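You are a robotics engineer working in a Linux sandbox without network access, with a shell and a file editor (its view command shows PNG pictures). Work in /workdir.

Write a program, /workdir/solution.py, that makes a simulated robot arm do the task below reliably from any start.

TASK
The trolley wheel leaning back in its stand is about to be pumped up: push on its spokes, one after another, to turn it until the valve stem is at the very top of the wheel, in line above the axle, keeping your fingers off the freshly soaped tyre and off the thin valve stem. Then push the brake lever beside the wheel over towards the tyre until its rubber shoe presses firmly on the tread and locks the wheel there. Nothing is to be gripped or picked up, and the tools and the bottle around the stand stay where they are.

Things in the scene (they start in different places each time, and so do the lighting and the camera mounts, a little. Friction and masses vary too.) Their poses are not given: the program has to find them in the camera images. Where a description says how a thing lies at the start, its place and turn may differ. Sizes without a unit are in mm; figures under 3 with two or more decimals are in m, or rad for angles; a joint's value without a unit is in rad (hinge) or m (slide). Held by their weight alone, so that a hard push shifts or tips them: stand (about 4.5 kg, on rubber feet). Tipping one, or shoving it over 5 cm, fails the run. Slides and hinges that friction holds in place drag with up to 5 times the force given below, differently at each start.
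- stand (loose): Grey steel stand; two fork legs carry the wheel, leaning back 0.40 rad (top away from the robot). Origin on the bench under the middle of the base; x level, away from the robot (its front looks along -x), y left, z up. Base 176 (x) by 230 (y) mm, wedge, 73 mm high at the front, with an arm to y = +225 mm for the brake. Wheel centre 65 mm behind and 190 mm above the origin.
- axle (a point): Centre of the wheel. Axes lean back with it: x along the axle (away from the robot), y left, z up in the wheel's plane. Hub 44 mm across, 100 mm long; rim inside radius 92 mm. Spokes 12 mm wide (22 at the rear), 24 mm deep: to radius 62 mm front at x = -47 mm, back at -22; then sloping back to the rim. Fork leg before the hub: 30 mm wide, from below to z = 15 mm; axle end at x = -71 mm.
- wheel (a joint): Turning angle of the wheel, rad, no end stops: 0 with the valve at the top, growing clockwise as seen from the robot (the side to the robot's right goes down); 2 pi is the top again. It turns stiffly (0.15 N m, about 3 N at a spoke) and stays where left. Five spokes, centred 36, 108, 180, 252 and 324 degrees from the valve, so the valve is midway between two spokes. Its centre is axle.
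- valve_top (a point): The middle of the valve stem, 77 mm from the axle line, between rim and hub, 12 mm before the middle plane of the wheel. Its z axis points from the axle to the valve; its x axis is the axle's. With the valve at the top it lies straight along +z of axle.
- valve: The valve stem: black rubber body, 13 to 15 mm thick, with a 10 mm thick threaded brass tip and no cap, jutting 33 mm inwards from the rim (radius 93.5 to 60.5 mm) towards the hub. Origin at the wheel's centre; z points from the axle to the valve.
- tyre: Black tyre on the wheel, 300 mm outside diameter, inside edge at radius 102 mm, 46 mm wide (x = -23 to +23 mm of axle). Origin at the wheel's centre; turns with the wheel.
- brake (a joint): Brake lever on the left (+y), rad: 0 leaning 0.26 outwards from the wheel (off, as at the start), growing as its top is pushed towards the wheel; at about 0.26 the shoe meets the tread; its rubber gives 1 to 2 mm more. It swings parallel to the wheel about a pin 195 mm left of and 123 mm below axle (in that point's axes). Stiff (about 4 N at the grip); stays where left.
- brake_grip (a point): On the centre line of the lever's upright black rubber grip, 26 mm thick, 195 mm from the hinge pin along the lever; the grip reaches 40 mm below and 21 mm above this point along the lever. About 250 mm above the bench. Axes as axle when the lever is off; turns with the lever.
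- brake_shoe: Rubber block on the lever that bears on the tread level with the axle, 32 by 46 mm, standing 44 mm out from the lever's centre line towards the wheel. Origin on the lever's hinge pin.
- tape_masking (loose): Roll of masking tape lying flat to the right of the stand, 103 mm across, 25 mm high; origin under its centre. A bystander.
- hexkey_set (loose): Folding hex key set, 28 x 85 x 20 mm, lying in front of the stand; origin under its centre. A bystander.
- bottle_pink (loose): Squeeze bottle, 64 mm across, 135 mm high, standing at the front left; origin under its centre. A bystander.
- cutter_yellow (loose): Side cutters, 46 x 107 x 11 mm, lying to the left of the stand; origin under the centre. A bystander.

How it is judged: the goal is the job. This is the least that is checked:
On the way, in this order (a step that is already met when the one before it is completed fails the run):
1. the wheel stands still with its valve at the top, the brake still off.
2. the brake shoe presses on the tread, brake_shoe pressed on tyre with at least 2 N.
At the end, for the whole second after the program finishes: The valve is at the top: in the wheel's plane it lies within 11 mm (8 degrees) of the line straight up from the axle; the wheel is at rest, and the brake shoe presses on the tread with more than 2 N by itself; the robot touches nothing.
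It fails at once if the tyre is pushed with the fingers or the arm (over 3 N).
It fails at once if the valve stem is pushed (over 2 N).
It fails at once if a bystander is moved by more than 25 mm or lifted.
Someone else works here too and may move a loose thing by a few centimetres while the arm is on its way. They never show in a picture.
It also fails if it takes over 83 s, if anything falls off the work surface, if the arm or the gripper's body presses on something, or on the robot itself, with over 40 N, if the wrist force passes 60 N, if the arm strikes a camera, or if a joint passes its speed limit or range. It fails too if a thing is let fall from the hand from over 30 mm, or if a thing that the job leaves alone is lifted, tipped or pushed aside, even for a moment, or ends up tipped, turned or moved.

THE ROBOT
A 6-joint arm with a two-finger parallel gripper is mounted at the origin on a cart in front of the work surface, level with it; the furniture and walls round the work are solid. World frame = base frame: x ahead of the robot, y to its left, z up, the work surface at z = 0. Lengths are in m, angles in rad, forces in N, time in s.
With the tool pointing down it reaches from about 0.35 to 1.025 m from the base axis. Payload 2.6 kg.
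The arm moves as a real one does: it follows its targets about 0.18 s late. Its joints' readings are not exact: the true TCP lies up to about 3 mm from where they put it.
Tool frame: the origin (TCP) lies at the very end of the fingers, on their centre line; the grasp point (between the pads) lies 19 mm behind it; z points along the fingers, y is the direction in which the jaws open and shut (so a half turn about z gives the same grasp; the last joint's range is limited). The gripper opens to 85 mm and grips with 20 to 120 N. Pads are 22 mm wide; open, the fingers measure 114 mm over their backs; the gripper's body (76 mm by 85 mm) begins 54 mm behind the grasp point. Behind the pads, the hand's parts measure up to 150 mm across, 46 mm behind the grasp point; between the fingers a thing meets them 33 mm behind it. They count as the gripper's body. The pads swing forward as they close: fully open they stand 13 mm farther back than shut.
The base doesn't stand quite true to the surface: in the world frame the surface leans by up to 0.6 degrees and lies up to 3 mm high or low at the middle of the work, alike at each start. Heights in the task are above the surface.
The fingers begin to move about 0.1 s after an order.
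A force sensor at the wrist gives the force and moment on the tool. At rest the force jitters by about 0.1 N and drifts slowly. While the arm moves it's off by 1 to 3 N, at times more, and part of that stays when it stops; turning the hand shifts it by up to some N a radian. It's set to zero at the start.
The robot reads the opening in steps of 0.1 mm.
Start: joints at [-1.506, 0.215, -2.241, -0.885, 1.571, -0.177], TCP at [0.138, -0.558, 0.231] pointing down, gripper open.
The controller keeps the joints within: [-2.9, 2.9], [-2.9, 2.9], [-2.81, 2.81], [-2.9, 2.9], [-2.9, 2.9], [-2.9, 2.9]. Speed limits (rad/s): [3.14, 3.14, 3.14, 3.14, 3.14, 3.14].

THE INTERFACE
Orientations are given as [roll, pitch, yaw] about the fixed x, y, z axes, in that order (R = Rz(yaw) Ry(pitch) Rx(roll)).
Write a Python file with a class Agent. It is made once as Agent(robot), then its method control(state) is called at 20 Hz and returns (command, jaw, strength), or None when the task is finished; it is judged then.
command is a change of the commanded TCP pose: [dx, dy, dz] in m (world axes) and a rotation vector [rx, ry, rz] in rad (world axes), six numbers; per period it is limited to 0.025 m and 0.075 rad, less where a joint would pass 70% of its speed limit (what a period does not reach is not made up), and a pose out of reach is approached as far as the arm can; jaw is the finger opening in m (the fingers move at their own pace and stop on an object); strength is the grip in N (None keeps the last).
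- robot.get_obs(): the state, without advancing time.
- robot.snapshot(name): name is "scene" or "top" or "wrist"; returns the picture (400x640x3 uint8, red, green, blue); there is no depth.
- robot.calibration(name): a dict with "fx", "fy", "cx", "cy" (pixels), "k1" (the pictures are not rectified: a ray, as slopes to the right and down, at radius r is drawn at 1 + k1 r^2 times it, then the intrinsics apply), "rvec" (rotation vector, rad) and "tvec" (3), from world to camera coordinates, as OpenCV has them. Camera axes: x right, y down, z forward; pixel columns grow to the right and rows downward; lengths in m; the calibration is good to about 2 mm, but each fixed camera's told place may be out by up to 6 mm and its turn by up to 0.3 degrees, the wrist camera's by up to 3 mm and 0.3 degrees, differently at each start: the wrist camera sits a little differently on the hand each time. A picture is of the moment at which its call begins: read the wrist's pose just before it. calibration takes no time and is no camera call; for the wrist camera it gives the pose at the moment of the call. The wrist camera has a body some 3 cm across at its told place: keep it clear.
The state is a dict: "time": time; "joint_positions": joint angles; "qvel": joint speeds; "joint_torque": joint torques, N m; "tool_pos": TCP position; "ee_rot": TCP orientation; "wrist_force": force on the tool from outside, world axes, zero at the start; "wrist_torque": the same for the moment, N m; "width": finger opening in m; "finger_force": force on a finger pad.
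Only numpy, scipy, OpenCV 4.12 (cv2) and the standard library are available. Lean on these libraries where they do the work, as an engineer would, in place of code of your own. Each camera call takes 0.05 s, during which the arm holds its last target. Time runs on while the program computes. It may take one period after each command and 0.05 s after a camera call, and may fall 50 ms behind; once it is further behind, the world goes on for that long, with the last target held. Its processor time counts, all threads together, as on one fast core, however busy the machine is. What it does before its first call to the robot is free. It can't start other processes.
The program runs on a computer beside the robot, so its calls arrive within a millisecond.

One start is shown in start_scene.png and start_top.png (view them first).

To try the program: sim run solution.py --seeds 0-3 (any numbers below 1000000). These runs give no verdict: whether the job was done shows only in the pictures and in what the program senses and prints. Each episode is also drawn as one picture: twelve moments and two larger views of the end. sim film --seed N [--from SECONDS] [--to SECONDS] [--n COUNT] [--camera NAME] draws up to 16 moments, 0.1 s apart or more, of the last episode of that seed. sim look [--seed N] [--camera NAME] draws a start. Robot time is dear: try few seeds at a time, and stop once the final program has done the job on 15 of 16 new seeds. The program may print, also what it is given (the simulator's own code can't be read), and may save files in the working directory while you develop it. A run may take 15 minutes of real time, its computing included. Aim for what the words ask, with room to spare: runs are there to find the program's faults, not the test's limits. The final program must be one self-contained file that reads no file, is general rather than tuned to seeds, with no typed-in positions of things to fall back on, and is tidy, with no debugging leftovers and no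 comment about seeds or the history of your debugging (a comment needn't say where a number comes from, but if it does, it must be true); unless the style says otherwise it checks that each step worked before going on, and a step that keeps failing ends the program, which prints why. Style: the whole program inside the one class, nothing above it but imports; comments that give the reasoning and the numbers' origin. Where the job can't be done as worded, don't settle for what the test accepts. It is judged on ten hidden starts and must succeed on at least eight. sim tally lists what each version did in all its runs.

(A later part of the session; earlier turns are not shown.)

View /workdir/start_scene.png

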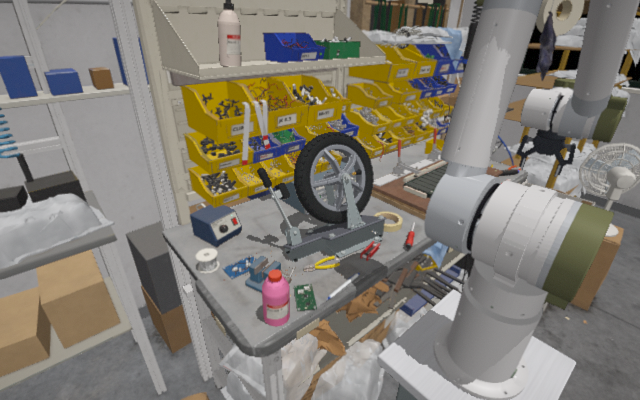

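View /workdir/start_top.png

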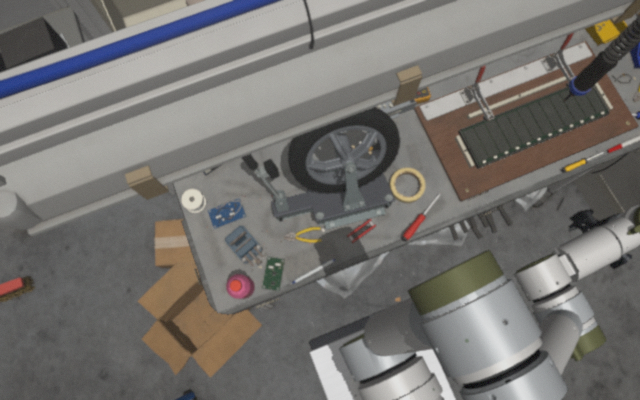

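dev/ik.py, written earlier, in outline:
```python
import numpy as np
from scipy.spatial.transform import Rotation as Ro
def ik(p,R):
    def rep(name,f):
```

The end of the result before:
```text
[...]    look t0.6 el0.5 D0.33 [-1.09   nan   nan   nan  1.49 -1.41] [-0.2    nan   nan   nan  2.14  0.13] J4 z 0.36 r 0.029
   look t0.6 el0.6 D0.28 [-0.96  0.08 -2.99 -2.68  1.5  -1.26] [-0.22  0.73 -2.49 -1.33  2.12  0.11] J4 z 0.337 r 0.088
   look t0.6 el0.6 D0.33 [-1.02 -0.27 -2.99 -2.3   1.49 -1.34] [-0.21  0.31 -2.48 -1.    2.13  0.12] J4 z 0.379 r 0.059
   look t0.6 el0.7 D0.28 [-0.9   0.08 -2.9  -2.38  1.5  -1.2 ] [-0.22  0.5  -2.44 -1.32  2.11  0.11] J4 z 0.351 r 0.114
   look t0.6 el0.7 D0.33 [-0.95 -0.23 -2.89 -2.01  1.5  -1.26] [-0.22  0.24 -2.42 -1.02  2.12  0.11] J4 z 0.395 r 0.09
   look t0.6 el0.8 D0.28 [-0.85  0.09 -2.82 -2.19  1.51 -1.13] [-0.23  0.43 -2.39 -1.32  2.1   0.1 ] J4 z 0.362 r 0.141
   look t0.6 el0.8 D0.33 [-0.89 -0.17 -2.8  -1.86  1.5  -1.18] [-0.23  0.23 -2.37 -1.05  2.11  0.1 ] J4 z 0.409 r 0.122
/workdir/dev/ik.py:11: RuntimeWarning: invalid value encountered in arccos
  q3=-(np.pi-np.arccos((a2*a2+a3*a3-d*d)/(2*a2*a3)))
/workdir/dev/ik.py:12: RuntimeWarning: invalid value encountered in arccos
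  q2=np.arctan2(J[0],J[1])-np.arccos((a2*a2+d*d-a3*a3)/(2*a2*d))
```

```bash
cd /workdir; cat > dev/ik2.py <<'E'
from ik import *
for C,a in [((.615,-.125),.08),((.58,-.09),-.15),((.58,-.09),.3),((.58,-.16),-.15),((.65,-.16),-.15),((.55,-.07),-.15)]:
    C=np.r_[C,.19];A=Ro.from_euler('z',a)*Ro.from_euler('y',.4)
    print(C,a)
    for t in(.4,.5,.6):
        s=''
        for b in(-1.2,-.8,-.4,0,.4,.8,1.2):
            q=np.array([ik(C+(A*Ro.from_euler('x',b)).apply([x,0,z]),A*Ro.from_euler('x',b)*Ro.from_euler('y',t)*T)[0] for x,z in((-.033,.052),(-.07,.07))])
            s+='  %.2f/%.2f'%tuple(q.min(0)[2:4])
        print(' ',t,s)
E
cd dev; python3 ik2.py
```

```text
[ 0.61 -0.12  0.19] 0.08
  0.4   -2.44/-3.15  -2.54/-2.88  -2.58/-2.58  -2.57/-2.35  -2.55/-2.19  -2.53/-2.13  -2.53/-2.20
  0.5   -2.44/-3.09  -2.55/-2.76  -2.58/-2.41  -2.56/-2.14  -2.52/-1.94  -2.50/-1.83  -2.50/-1.86
  0.6   -2.43/-3.01  -2.55/-2.63  -2.57/-2.23  -2.53/-1.92  -2.48/-1.68  -2.44/-1.52  -2.43/-1.46
[ 0.58 -0.09  0.19] -0.15
  0.4   -2.46/-3.06  -2.57/-2.87  -2.64/-2.70  -2.67/-2.61  -2.69/-2.60  -2.70/-2.69  -2.65/-2.88
  0.5   -2.46/-2.94  -2.58/-2.69  -2.64/-2.49  -2.67/-2.38  -2.69/-2.36  -2.71/-2.45  -2.70/-2.66
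  0.6   -2.47/-2.80  -2.59/-2.50  -2.63/-2.27  -2.64/-2.13  -2.66/-2.08  -2.69/-2.15  -2.72/-2.38
[ 0.58 -0.09  0.19] 0.3
  0.4   -2.57/-3.41  -2.68/-3.10  -2.72/-2.65  -2.68/-2.29  -2.61/-1.98  -2.56/-1.75  -2.52/-1.63
  0.5   -2.57/-3.38  -2.69/-3.01  -2.71/-2.51  -2.65/-2.07  -2.56/-1.70  -2.48/-1.42  -2.44/-1.20
  0.6   -2.56/-3.33  -2.69/-2.90  -2.70/-2.34  -2.61/-1.85  -2.49/-1.45  -2.40/-1.12  -2.34/-0.83
[ 0.58 -0.16  0.19] -0.15
  0.4   -2.45/-3.13  -2.56/-2.91  -2.62/-2.68  -2.64/-2.52  -2.65/-2.45  -2.64/-2.48  -2.62/-2.62
  0.5   -2.45/-3.03  -2.58/-2.75  -2.62/-2.48  -2.63/-2.29  -2.63/-2.19  -2.64/-2.20  -2.65/-2.35
  0.6   -2.45/-2.92  -2.58/-2.58  -2.61/-2.28  -2.61/-2.05  -2.60/-1.92  -2.60/-1.89  -2.63/-2.00
[ 0.65 -0.16  0.19] -0.15
  0.4   -2.29/-2.87  -2.39/-2.64  -2.43/-2.44  -2.45/-2.33  -2.45/-2.29  -2.45/-2.35  -2.41/-2.50
  0.5   -2.29/-2.78  -2.40/-2.50  -2.44/-2.27  -2.44/-2.13  -2.45/-2.07  -2.45/-2.12  -2.44/-2.30
  0.6   -2.29/-2.67  -2.39/-2.34  -2.42/-2.09  -2.42/-1.92  -2.42/-1.84  -2.43/-1.86  -2.45/-2.05
[ 0.55 -0.07  0.19] -0.15
  0.4   -2.52/-3.15  -2.64/-2.98  -2.72/-2.84  -2.76/-2.75  -2.79/-2.76  -2.80/-2.88  -2.75/-3.08
  0.5   -2.53/-3.02  -2.66/-2.79  -2.72/-2.60  -2.76/-2.50  -2.79/-2.49  -2.82/-2.60  -2.81/-2.82
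  0.6   -2.54/-2.86  -2.66/-2.58  -2.71/-2.36  -2.73/-2.22  -2.76/-2.19  -2.80/-2.28  -2.83/-2.52
```

```bash
cd /workdir; cat > dev/p2.py <<'E'
import numpy as np, cv2, pickle, os, time
from scipy.spatial.transform import Rotation as Ro, Slerp
np.set_printoptions(precision=4,suppress=True,linewidth=200)
def proj(c,P):
    R=cv2.Rodrigues(np.array(c['rvec'],float))[0]; q=P@R.T+c['tvec']; s=q[...,:2]/q[...,2:]
    return s*(1+c['k1']*(s*s).sum(-1,keepdims=True))*[c['fx'],c['fy']]+[c['cx'],c['cy']]
def coarse(views):
    a=np.linspace(0,2*np.pi,20,endpoint=False)
    ring=lambda r,x:np.c_[np.full(len(a),x),-r*np.sin(a),r*np.cos(a)]
    M=np.stack([ring(.126,-.02),ring(.09,-.02),ring(.175,0)])
    def search(xs,ys,yaws):
        G=np.stack(np.meshgrid(xs,ys,[.19]),-1).reshape(-1,3); best=(-1e9,)
        for yaw in yaws:
            P=G[:,None,None]+M@(Ro.from_euler('z',yaw)*Ro.from_euler('y',.4)).as_matrix().T
            sc=0
            for c,im in views:
                d=cv2.GaussianBlur((im.max(2)<55).astype(np.float32),(0,0),1)
                uv=proj(c,P).astype(np.float32).reshape(len(G),-1,2)
                v=cv2.remap(d,uv,None,cv2.INTER_LINEAR).reshape(len(G),3,-1).mean(2)
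                sc=sc+v@[1,-.6,-.4]
            i=sc.argmax()
            if sc[i]>best[0]: best=(sc[i],G[i],yaw)
        return best
    s,C,y=search(np.arange(.4,.9,.015),np.arange(-.4,.4,.015),np.arange(-.6,.61,.2))
    g=np.arange(-.021,.022,.003)
    return search(C[0]+g,C[1]+g,y+np.arange(-.2,.21,.04))
class Agent:
    def __init__(s, robot):
        s.r=robot; s.g=s.run(); s.log=[]; s.pics=[]; s.jaw=0.085
    def control(s, st):
        s.st=st; s.log.append(st)
        c=next(s.g,None)
        if c is None:
            pickle.dump((s.log,s.pics,s.C,s.yaw),open('/workdir/dev/s2_%d.pk'%(time.time()*1000),'wb')); return None
        return c,s.jaw,None
    def move(s,p,R,T):
        p0,R0=s.p,s.R; n=int(T*20); rv=(R*R0.inv()).as_rotvec()
        for i in range(1,n+1):
            u=i/n; u=u*u*(3-2*u)
            q=p0+u*(p-p0); Q=Ro.from_rotvec(u*rv)*R0
            c=np.r_[q-s.p,(Q*s.R.inv()).as_rotvec()]; s.p,s.R=q,Q
            yield c
    def wait(s,T):
        for i in range(int(T*20)): yield np.zeros(6)
    def snap(s,names):
        print(s.st['time'],s.st['joint_positions'],s.st['tool_pos']-s.p,(Ro.from_euler('xyz',s.st['ee_rot'])*s.R.inv()).as_rotvec(),s.st['wrist_force'])
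        s.pics.append({n:(s.r.calibration(n),s.r.snapshot(n)) for n in names}); s.pics[-1]['st']=s.st
    def run(s):
        s.p=s.st['tool_pos'].copy(); s.R=Ro.from_euler('xyz',s.st['ee_rot'])
        s.snap(['scene','top'])
        sc,C,yaw=coarse([s.pics[0][n] for n in ('scene','top')]); print(sc,C,yaw); s.C,s.yaw=C,yaw
        A=Ro.from_euler('z',yaw)*Ro.from_euler('y',0.4); T=Ro.from_matrix(np.array([[0,0,1],[0,-1,0],[1,0,0.]]).T)
        H=lambda t,b=0:A*Ro.from_euler('x',b)*Ro.from_euler('y',t)*T
        yield from s.move(np.array([.36,-.40,.37]),Ro.from_euler('z',-.7)*Ro.from_euler('y',1.2)*T,1.7)
        for p,R,jaw in [([-.13,0,.11],H(.5),.085),([-.11,0,.05],H(.4),.085),([-.10,-.04,.04],H(.45,.7),0),([-.10,0,.055],H(.45),0),([-.09,.2,.1],H(.6),.085)]:
            s.jaw=jaw
            yield from s.move(C+A.apply(p),R,1.7)
            yield from s.wait(.6)
            s.snap(['wrist','scene','top'])
if __name__=='__main__':
    import glob
    for f in sorted(glob.glob('dev/s0_*')):
        d=pickle.load(open(f,'rb')); t=time.time(); print(coarse([d['scene'],d['top']]),time.time()-t)
E
python3 dev/p2.py
```

```text
(np.float64(1.7382320165634155), array([ 0.592, -0.136,  0.19 ]), np.float64(-0.03999999999999987)) 0.325528621673584
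(np.float64(1.6823965650051833), array([ 0.607, -0.136,  0.19 ]), np.float64(0.04000000000000015)) 0.3290219306945801
(np.float64(1.8104892835021018), array([ 0.595, -0.103,  0.19 ]), np.float64(-0.23999999999999994)) 0.3313255310058594
(np.float64(1.8226225385442376), array([ 0.592, -0.091,  0.19 ]), np.float64(0.1600000000000001)) 0.33502984046936035
```

```bash
cd /workdir; sim run dev/p2.py --seeds 0-3; cat > dev/v2.py <<'E'
import pickle,glob,cv2,numpy as np
rows=[]
for f in sorted(glob.glob('dev/s2_*.pk')):
    log,pics,C,yaw=pickle.load(open(f,'rb'))
    rows.append(np.vstack([p['wrist'][1] for p in pics[1:]]))
cv2.imwrite('dev/a.png',np.hstack(rows[:3])[...,::-1])
E
python3 dev/v2.py
```

View /workdir/dev/a.png

```text
seed 0: ran (15.69 s, 0.34 s of it while the program computed)
  peaks (forces smoothed over 0.04 s; joint_speed as a share of its limit): {'wrist_N': 1.4, 'joint_speed': 0.25}
  printed:
    0.0 [-1.5055  0.221  -2.2412 -0.8806  1.5708 -0.1775] [0. 0. 0.] [0. 0. 0.] [0. 0. 0.]
    1.7382320165634155 [ 0.592 -0.136  0.19 ] -0.03999999999999987
    4.4417 [-0.6032  0.1952 -2.691  -1.9184  1.9119 -0.4554] [ 0.0001 -0.002   0.005 ] [-0.0024 -0.0113 -0.0016] [-0.6985 -0.4116 -0.8332]
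    6.8917 [-0.6372  0.7303 -2.7543 -2.6024  1.9763 -0.4496] [ 0.0002 -0.0019  0.0048] [-0.0023 -0.011  -0.0012] [-0.6887 -0.4253 -0.3392]
    9.3417 [-0.8429  0.564  -2.7083 -2.1251  2.3427 -0.099 ] [ 0.0001 -0.0017  0.0046] [-0.0041 -0.0068 -0.0071] [-0.6128  0.1748 -0.4434]
    11.7917 [-0.6072  0.6205 -2.7199 -2.4187  1.936  -0.4422] [ 0.0001 -0.0019  0.0047] [-0.0019 -0.0108 -0.0015] [-0.6684 -0.4197 -1.3089]
    14.2417 [-0.0764  0.2784 -2.5897 -1.8781  1.5886 -0.0301] [-0.     -0.0021  0.0043] [-0.002  -0.0101 -0.0014] [-0.9626 -0.1987 -0.5851]
seed 1: ran (15.67 s, 0.33 s of it while the program computed)
  peaks (forces smoothed over 0.04 s; joint_speed as a share of its limit): {'wrist_N': 1.4, 'joint_speed': 0.21}
  printed:
    0.0 [-1.5055  0.221  -2.2412 -0.8806  1.5708 -0.1775] [0. 0. 0.] [0. 0. 0.] [0. 0. 0.]
    1.8226225385442376 [ 0.592 -0.091  0.19 ] 0.1600000000000001
    4.425 [-0.5998  0.1184 -2.6907 -1.7722  2.0179 -0.6348] [ 0.0002 -0.0021  0.005 ] [-0.0003 -0.0115 -0.0016] [-0.3674  0.5753  0.1204]
    6.875 [-0.643   0.6531 -2.7776 -2.4651  2.1007 -0.6348] [ 0.0002 -0.0019  0.0048] [-0.001  -0.0114 -0.0003] [-0.1967  1.1883  0.0893]
    9.325 [-0.8048  0.3838 -2.6728 -1.7522  2.3977 -0.3177] [ 0.     -0.0017  0.0045] [-0.0026 -0.0074 -0.0072] [-0.4585  0.5052  0.1148]
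    11.775 [-0.6048  0.5497 -2.7385 -2.2936  2.0501 -0.6194] [ 0.0001 -0.0019  0.0047] [ 0.0002 -0.011  -0.0014] [-0.0414  0.8518 -0.0087]
    14.225 [-0.0636  0.2238 -2.6855 -1.9085  1.6908 -0.1874] [ 0.     -0.0021  0.0044] [ 0.0001 -0.0105 -0.0015] [-0.2464  0.9686 -0.0165]
seed 2: ran (15.65 s, 0.3 s of it while the program computed)
  peaks (forces smoothed over 0.04 s; joint_speed as a share of its limit): {'wrist_N': 1.39, 'joint_speed': 0.31}
  printed:
    0.0 [-1.5055  0.221  -2.2412 -0.8806  1.5708 -0.1775] [0. 0. 0.] [0. 0. 0.] [0. 0. 0.]
    1.8104892835021018 [ 0.595 -0.103  0.19 ] -0.23999999999999994
    4.4 [-0.4061  0.2661 -2.7022 -2.0731  1.6734 -0.1294] [ 0.     -0.002   0.0049] [-0.004  -0.0106 -0.0012] [-0.1166  0.2255 -0.2375]
    6.85 [-0.4166  0.8057 -2.7391 -2.7486  1.6927 -0.1259] [ 0.0002 -0.002   0.0048] [-0.0043 -0.0106 -0.0016] [ 0.07   -0.0396  0.0428]
    9.3 [-0.7024  0.8643 -2.7584 -2.7131  2.1642  0.2768] [-0.0002 -0.0014  0.0042] [-0.0041 -0.0042 -0.007 ] [ 0.1512 -0.0565 -0.1936]
    11.75 [-0.4072  0.6915 -2.7128 -2.5583  1.6801 -0.1247] [ 0.0001 -0.002   0.0046] [-0.0039 -0.01   -0.0016] [-0.1064  0.0372 -0.0614]
    14.2 [ 0.0623  0.3341 -2.4352 -1.7581  1.4045  0.2551] [ 0.     -0.0021  0.0044] [-0.0042 -0.0097 -0.0013] [-0.1173  0.005  -0.3829]
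seed 3: ran (15.67 s, 0.33 s of it while the program computed)
  peaks (forces smoothed over 0.04 s; joint_speed as a share of its limit): {'wrist_N': 1.4, 'joint_speed': 0.23}
  printed:
    0.0 [-1.5055  0.221  -2.2412 -0.8806  1.5708 -0.1775] [0. 0. 0.] [0. 0. 0.] [0. 0. 0.]
    1.6823965650051833 [ 0.607 -0.136  0.19 ] 0.04000000000000015
    4.425 [-0.6196  0.1899 -2.6434 -1.8337  1.9653 -0.5413] [-0.0002 -0.0019  0.0046] [-0.0011 -0.0107 -0.0016] [-0.562   0.0207 -0.3097]
    6.875 [-0.6563  0.667  -2.7108 -2.4593  2.0378 -0.5353] [ 0.0002 -0.0019  0.0048] [-0.0015 -0.0112 -0.0012] [-0.4161  0.1482 -0.2544]
    9.325 [-0.8327  0.4872 -2.6378 -1.9133  2.3694 -0.1902] [ 0.0001 -0.0017  0.0046] [-0.0036 -0.0072 -0.0072] [-0.5087  0.1601 -0.3674]
    11.775 [-0.6239  0.5753 -2.6752 -2.2965  1.9932 -0.5266] [ 0.0001 -0.002   0.0047] [-0.0011 -0.0109 -0.0015] [-0.3567 -0.03   -0.724 ]
    14.225 [-0.11    0.2702 -2.5985 -1.8741  1.6508 -0.1252] [ 0.     -0.0021  0.0044] [-0.0012 -0.0104 -0.0015] [-0.2486 -0.1485 -0.4167]
seed 0 drawn, picture: /workdir/pics/film_9_0.png
seed 1 drawn, picture: /workdir/pics/film_9_1.png
seed 2 drawn, picture: /workdir/pics/film_9_2.png
seed 3 drawn, picture: /workdir/pics/film_9_3.png
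4 run
```

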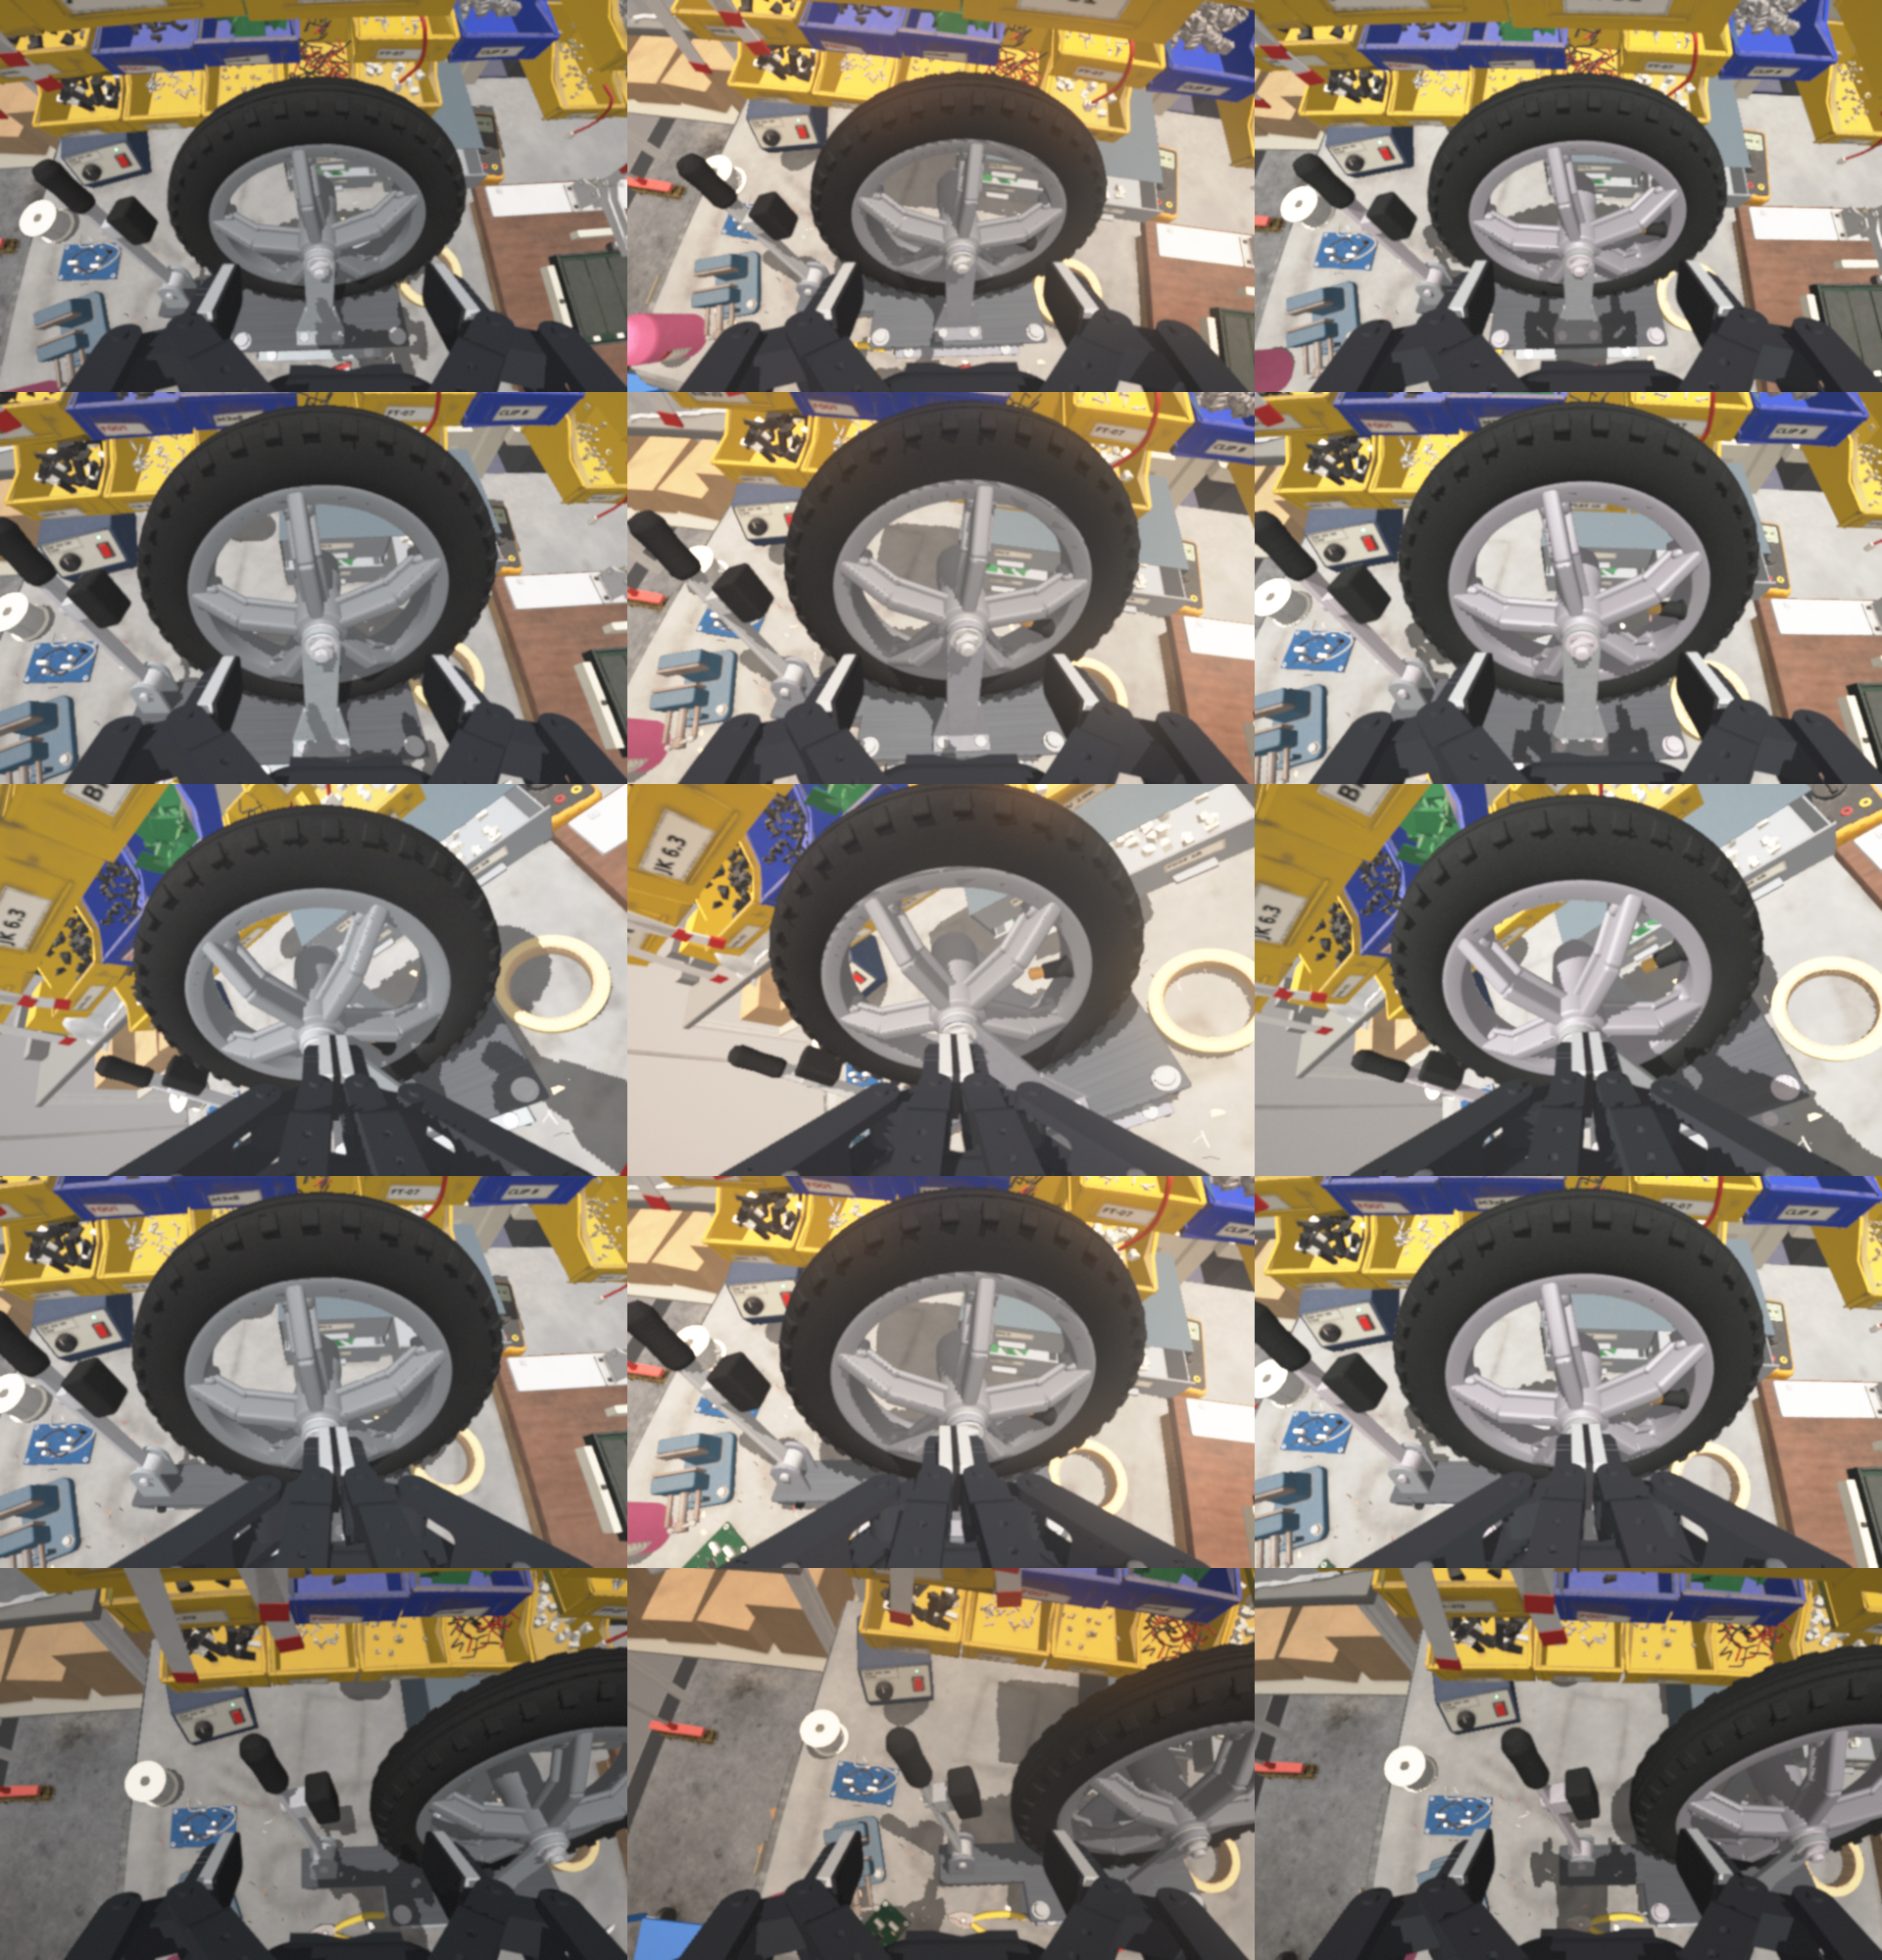

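```bash
cd /workdir; cat > dev/f1.py <<'E'
import pickle,glob,cv2,numpy as np
from scipy.spatial.transform import Rotation as Ro
from scipy.optimize import least_squares
from scipy.ndimage import map_coordinates
from p2 import proj
np.set_printoptions(precision=4,suppress=True,linewidth=200)
def W(p,M): return p[:3]+(Ro.from_euler('z',p[3])*Ro.from_euler('y',p[4])).apply(M.reshape(-1,3)).reshape(M.shape)
def pol(x,r,a):
    x,r,a=np.broadcast_arrays(x,r,a); return np.stack([x,-r*np.sin(a),r*np.cos(a)],-1)
def edges(p,c,im,span,x0,r0):
    g=im.astype(np.float32).mean(2)
    a=np.radians(np.arange(-180,180,3.)); rr=r0+np.linspace(span,-span,int(span/.00025)*2+1)
    uv=proj(c,W(p,pol(x0,rr[None],a[:,None])))
    v=map_coordinates(g,[uv[...,1],uv[...,0]],order=1,mode='nearest')
    d=v[:,8:]-v[:,:-8]; d=d*(v[:,:-8]<70); i=d.argmax(1); n=np.arange(len(a))
    ok=(d[n,i]>25)&(i>0)&(i<d.shape[1]-1)
    mid=(v[n,i]+v[n,i+8])/2
    out=[]
    for k in n[ok]:
        s=v[k,i[k]:i[k]+9]; j=np.interp(mid[k],np.maximum.accumulate(s),np.arange(9))+i[k]
        e=[np.interp(j,np.arange(len(rr)),uv[k,:,m]) for m in(0,1)]
        if 3<e[0]<636 and 3<e[1]<262: out.append([a[k],*e])
    return np.array(out)
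def rays(c,uv):
    K=np.array([[c['fx'],0,c['cx']],[0,c['fy'],c['cy']],[0,0,1]])
    p=cv2.undistortPoints(uv.reshape(-1,1,2).astype(float),K,np.array([c['k1'],0,0,0]))[:,0]
    R=cv2.Rodrigues(c['rvec'])[0]; return -R.T@c['tvec'],np.c_[p,np.ones(len(p))]@R
def rad(p,o,d,x0):
    A=(Ro.from_euler('z',p[3])*Ro.from_euler('y',p[4])).inv(); o=A.apply(o-p[:3]); d=A.apply(d)
    q=o+d*((x0-o[0])/d[:,:1]); return np.hypot(q[:,1],q[:,2])
def fit(p,views,free,x0=-.017):
    p=p.copy()
    for span in(.02,.008,.004):
        E=[edges(p,c,im,span,x0,p[5]) for c,im in views]; RR=[rays(c,e[:,1:]) for (c,im),e in zip(views,E)]
        def res(z):
            q=p.copy(); q[free]=z
            return np.concatenate([rad(q,o,d,x0)-q[5] for o,d in RR])*1000
        r=least_squares(res,p[free],loss='cauchy',f_scale=span*100,x_scale=.01); p[free]=r.x
    return p,r.fun,E
if __name__=='__main__':
  rows=[]
  for f in sorted(glob.glob('dev/s2_*.pk')):
    log,pics,C,yaw=pickle.load(open(f,'rb'))
    V=[p['wrist'] for p in pics[1:]]
    p,r,E=fit(np.r_[C,yaw,.4,.102],V,[0,1,2,3,4,5]); print(C,yaw,'\nall',p,np.median(abs(r)))
    for v in V[:4]:
        q,r,e=fit(p,[v],[0,1,2,3]); print('  ',(q-p)[:4]*1000,np.median(abs(r)).round(2),len(r))
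    ims=[]
    for (c,im),e in list(zip(V,E))[1:3]:
        S=3;big=cv2.resize(im,None,fx=S,fy=S,interpolation=cv2.INTER_CUBIC)
        def dr(M,col):
            for u in proj(c,W(p,M)).reshape(-1,2): cv2.circle(big,tuple(((u+.5)*S).astype(int).tolist()),1,col,-1)
        a=np.linspace(0,6.283,60)
        dr(pol(-.017,p[5],a),(255,0,0));dr(pol(-.071,.005,a[::4]),(255,0,0));dr(pol(-.05,.022,a[::2]),(0,255,0));dr(pol(-.047,.062,a),(0,0,255))
        ims.append(big[200:950,500:1450])
    rows.append(np.hstack(ims))
  cv2.imwrite('dev/a.png',np.vstack(rows[1:3])[...,::-1])
E
python3 dev/f1.py
```

View /workdir/dev/a.png

```text
[ 0.592 -0.136  0.19 ] -0.03999999999999987 
all [ 0.5898 -0.1329  0.1892 -0.0154  0.4093  0.1078] 0.22494634970390143
   [-0.4292 -0.0198  0.6217  4.3693] 0.09 77
   [-0.1455 -0.2039 -0.2686  4.7873] 0.04 79
   [-0.1378  0.6919  0.3273  9.5828] 0.11 75
   [-0.1358 -0.2315 -0.0558  4.5161] 0.03 76
[ 0.592 -0.091  0.19 ] 0.1600000000000001 
all [ 0.5955 -0.1018  0.1885  0.1812  0.4136  0.108 ] 0.1728487372271159
   [-0.3222 -0.048   0.3137 -1.6845] 0.12 74
   [ 0.0251  0.0324 -0.2887 -1.4749] 0.07 71
   [0.6064 0.5172 2.0899 6.9415] 0.09 68
   [-0.0647 -0.0187 -0.0524 -1.1561] 0.07 68
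[ 0.607 -0.136  0.19 ] 0.04000000000000015 
all [ 0.6061 -0.1383  0.1898  0.0555  0.4122  0.1082] 0.16801223010901034
   [-0.3084  0.0969  0.2608  0.0784] 0.05 78
   [ 0.016  -0.0321 -0.2871 -0.4186] 0.03 80
   [-0.1114  0.0212  0.593   4.9496] 0.05 74
   [-0.0297 -0.0465 -0.1416 -0.0619] 0.04 78
[ 0.595 -0.103  0.19 ] -0.23999999999999994 
all [ 0.5849 -0.1053  0.1898 -0.124   0.4078  0.1069] 0.15548254501814018
   [-0.5356 -0.1055  1.3218  3.1033] 0.07 67
   [-0.2413 -0.0644 -0.2122  2.1351] 0.03 74
   [-0.1357  0.2357  0.0789  4.4908] 0.03 73
   [-0.1605 -0.041   0.0327  2.8391] 0.03 71
```

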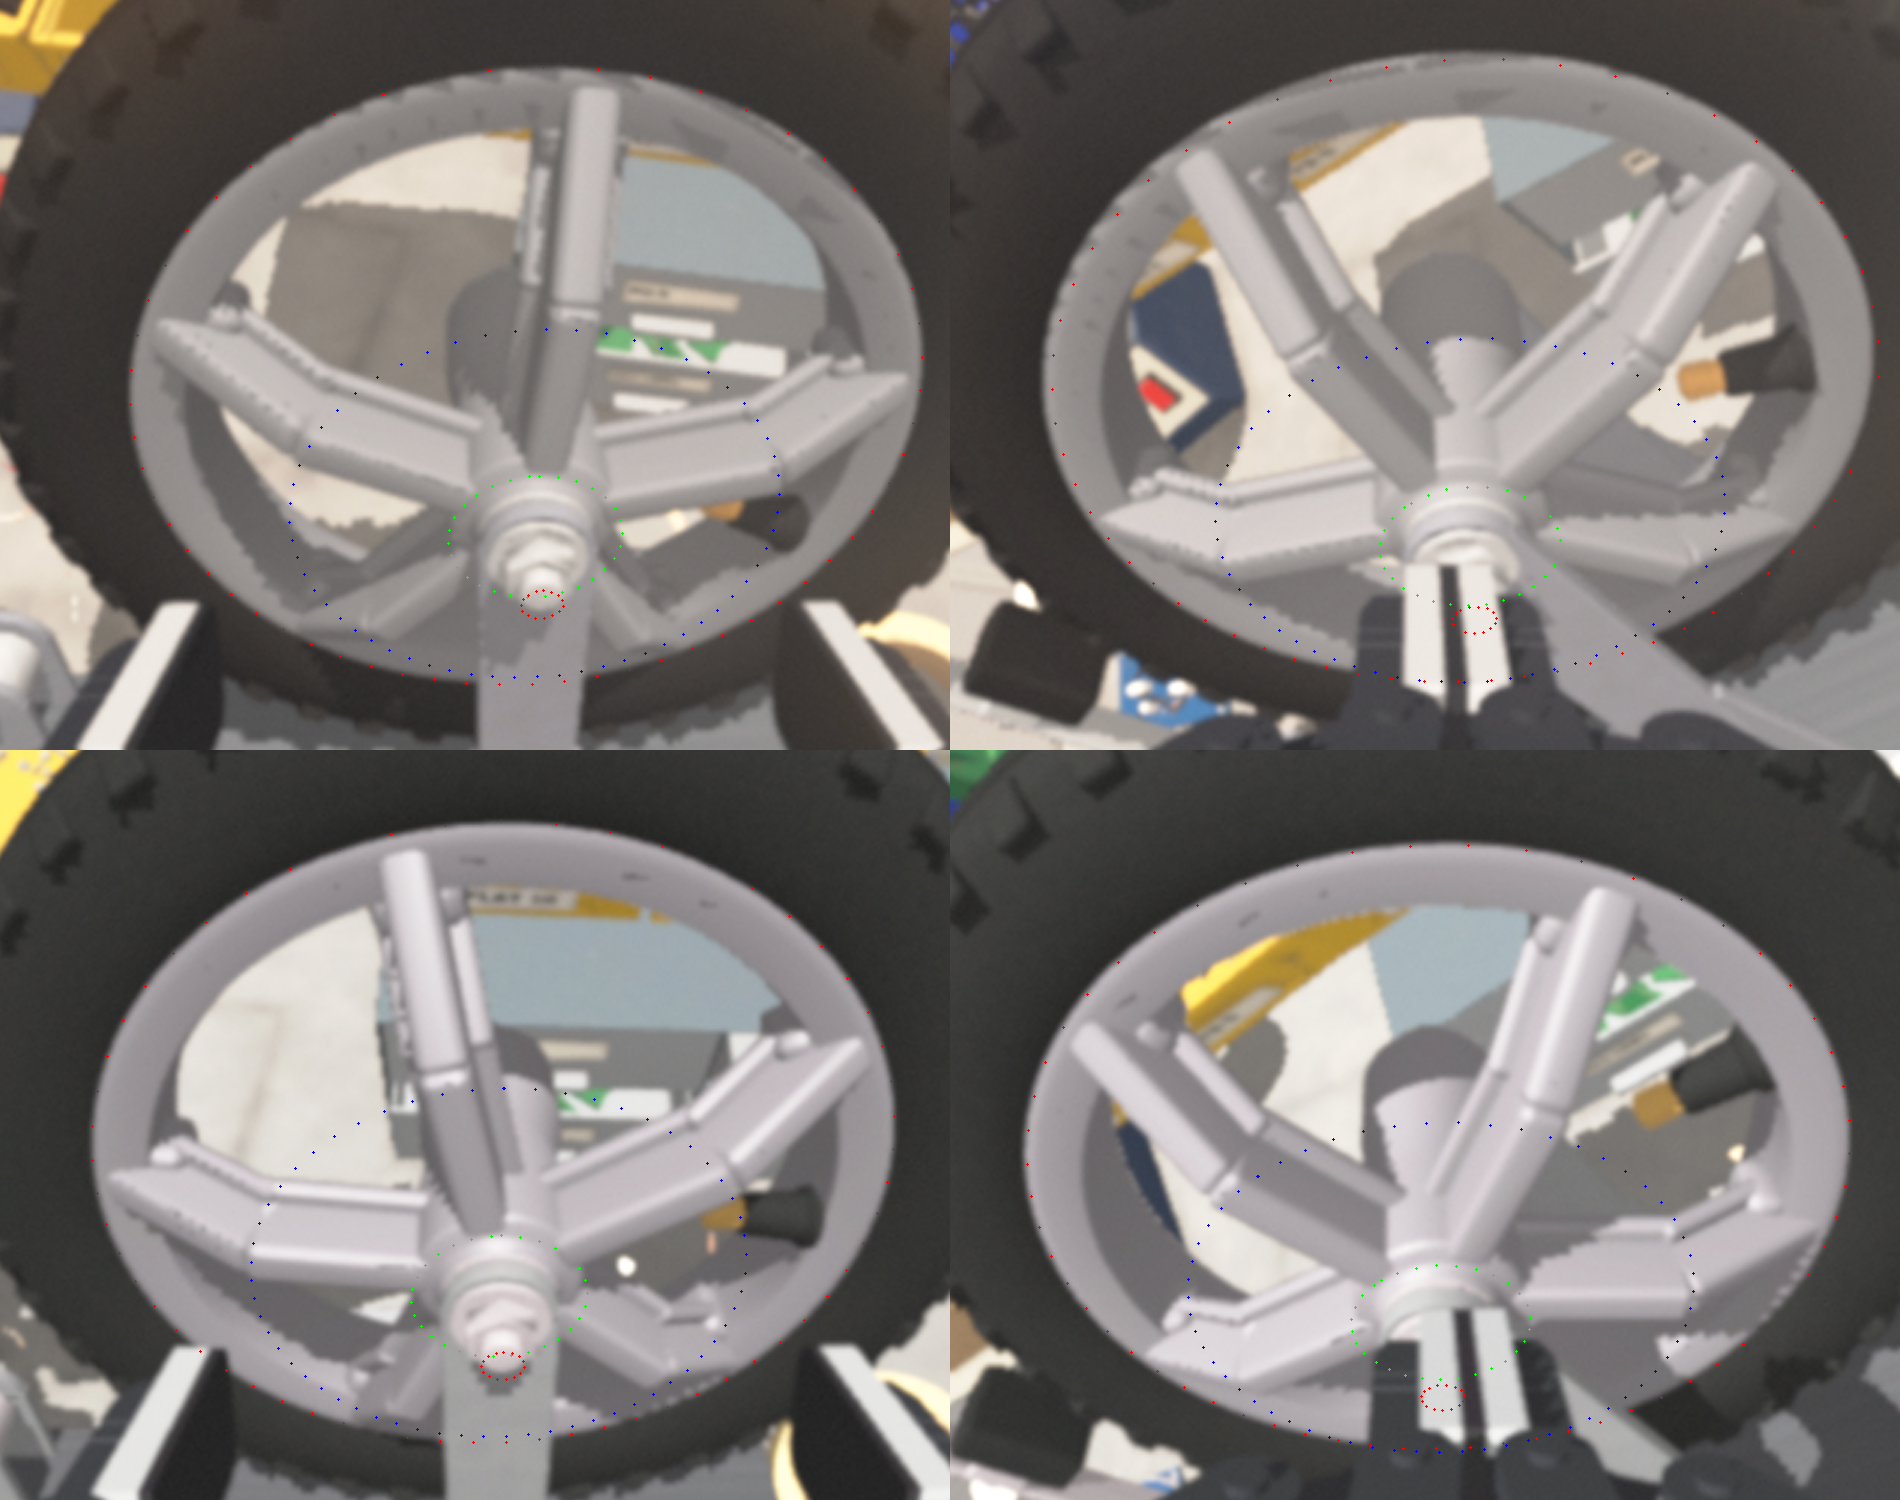

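```bash
cd /workdir; cat > dev/f2.py <<'E'
from f1 import *
X0=-.0205
def samp(c,im,P):
    uv=proj(c,P).astype(np.float32); return cv2.remap(im,uv,None,cv2.INTER_LINEAR)
rows=[]
for f in sorted(glob.glob('dev/s2_*.pk')):
    log,pics,C,yaw=pickle.load(open(f,'rb'))
    V=[p['wrist'] for p in pics[1:]]
    p,r,E=fit(np.r_[C,yaw,.4,.108],V[:4],[0,1,2,3,4],X0); print(p)
    a=np.radians(np.arange(-180,180,.4)); r=np.arange(.11,.02,-.0008)
    for c,im in V[:3]:
        x=np.interp(r,[.062,.1],[-.047,-.024])
        rows.append(np.hstack([samp(c,im,W(p,pol(x[:,None],r[:,None],a[None]))),samp(c,im,W(p,pol(-.012,r[:,None],a[None])))]))
cv2.imwrite('dev/a.png',np.vstack(rows)[...,::-1])
E
python3 dev/f2.py
```

View /workdir/dev/a.png

```text
[ 0.593  -0.1329  0.1881 -0.0126  0.4004  0.108 ]
[ 0.5987 -0.1012  0.1875  0.1833  0.4073  0.108 ]
[ 0.609  -0.1381  0.1891  0.0572  0.4112  0.108 ]
[ 0.5889 -0.106   0.1863 -0.1222  0.4016  0.108 ]
```

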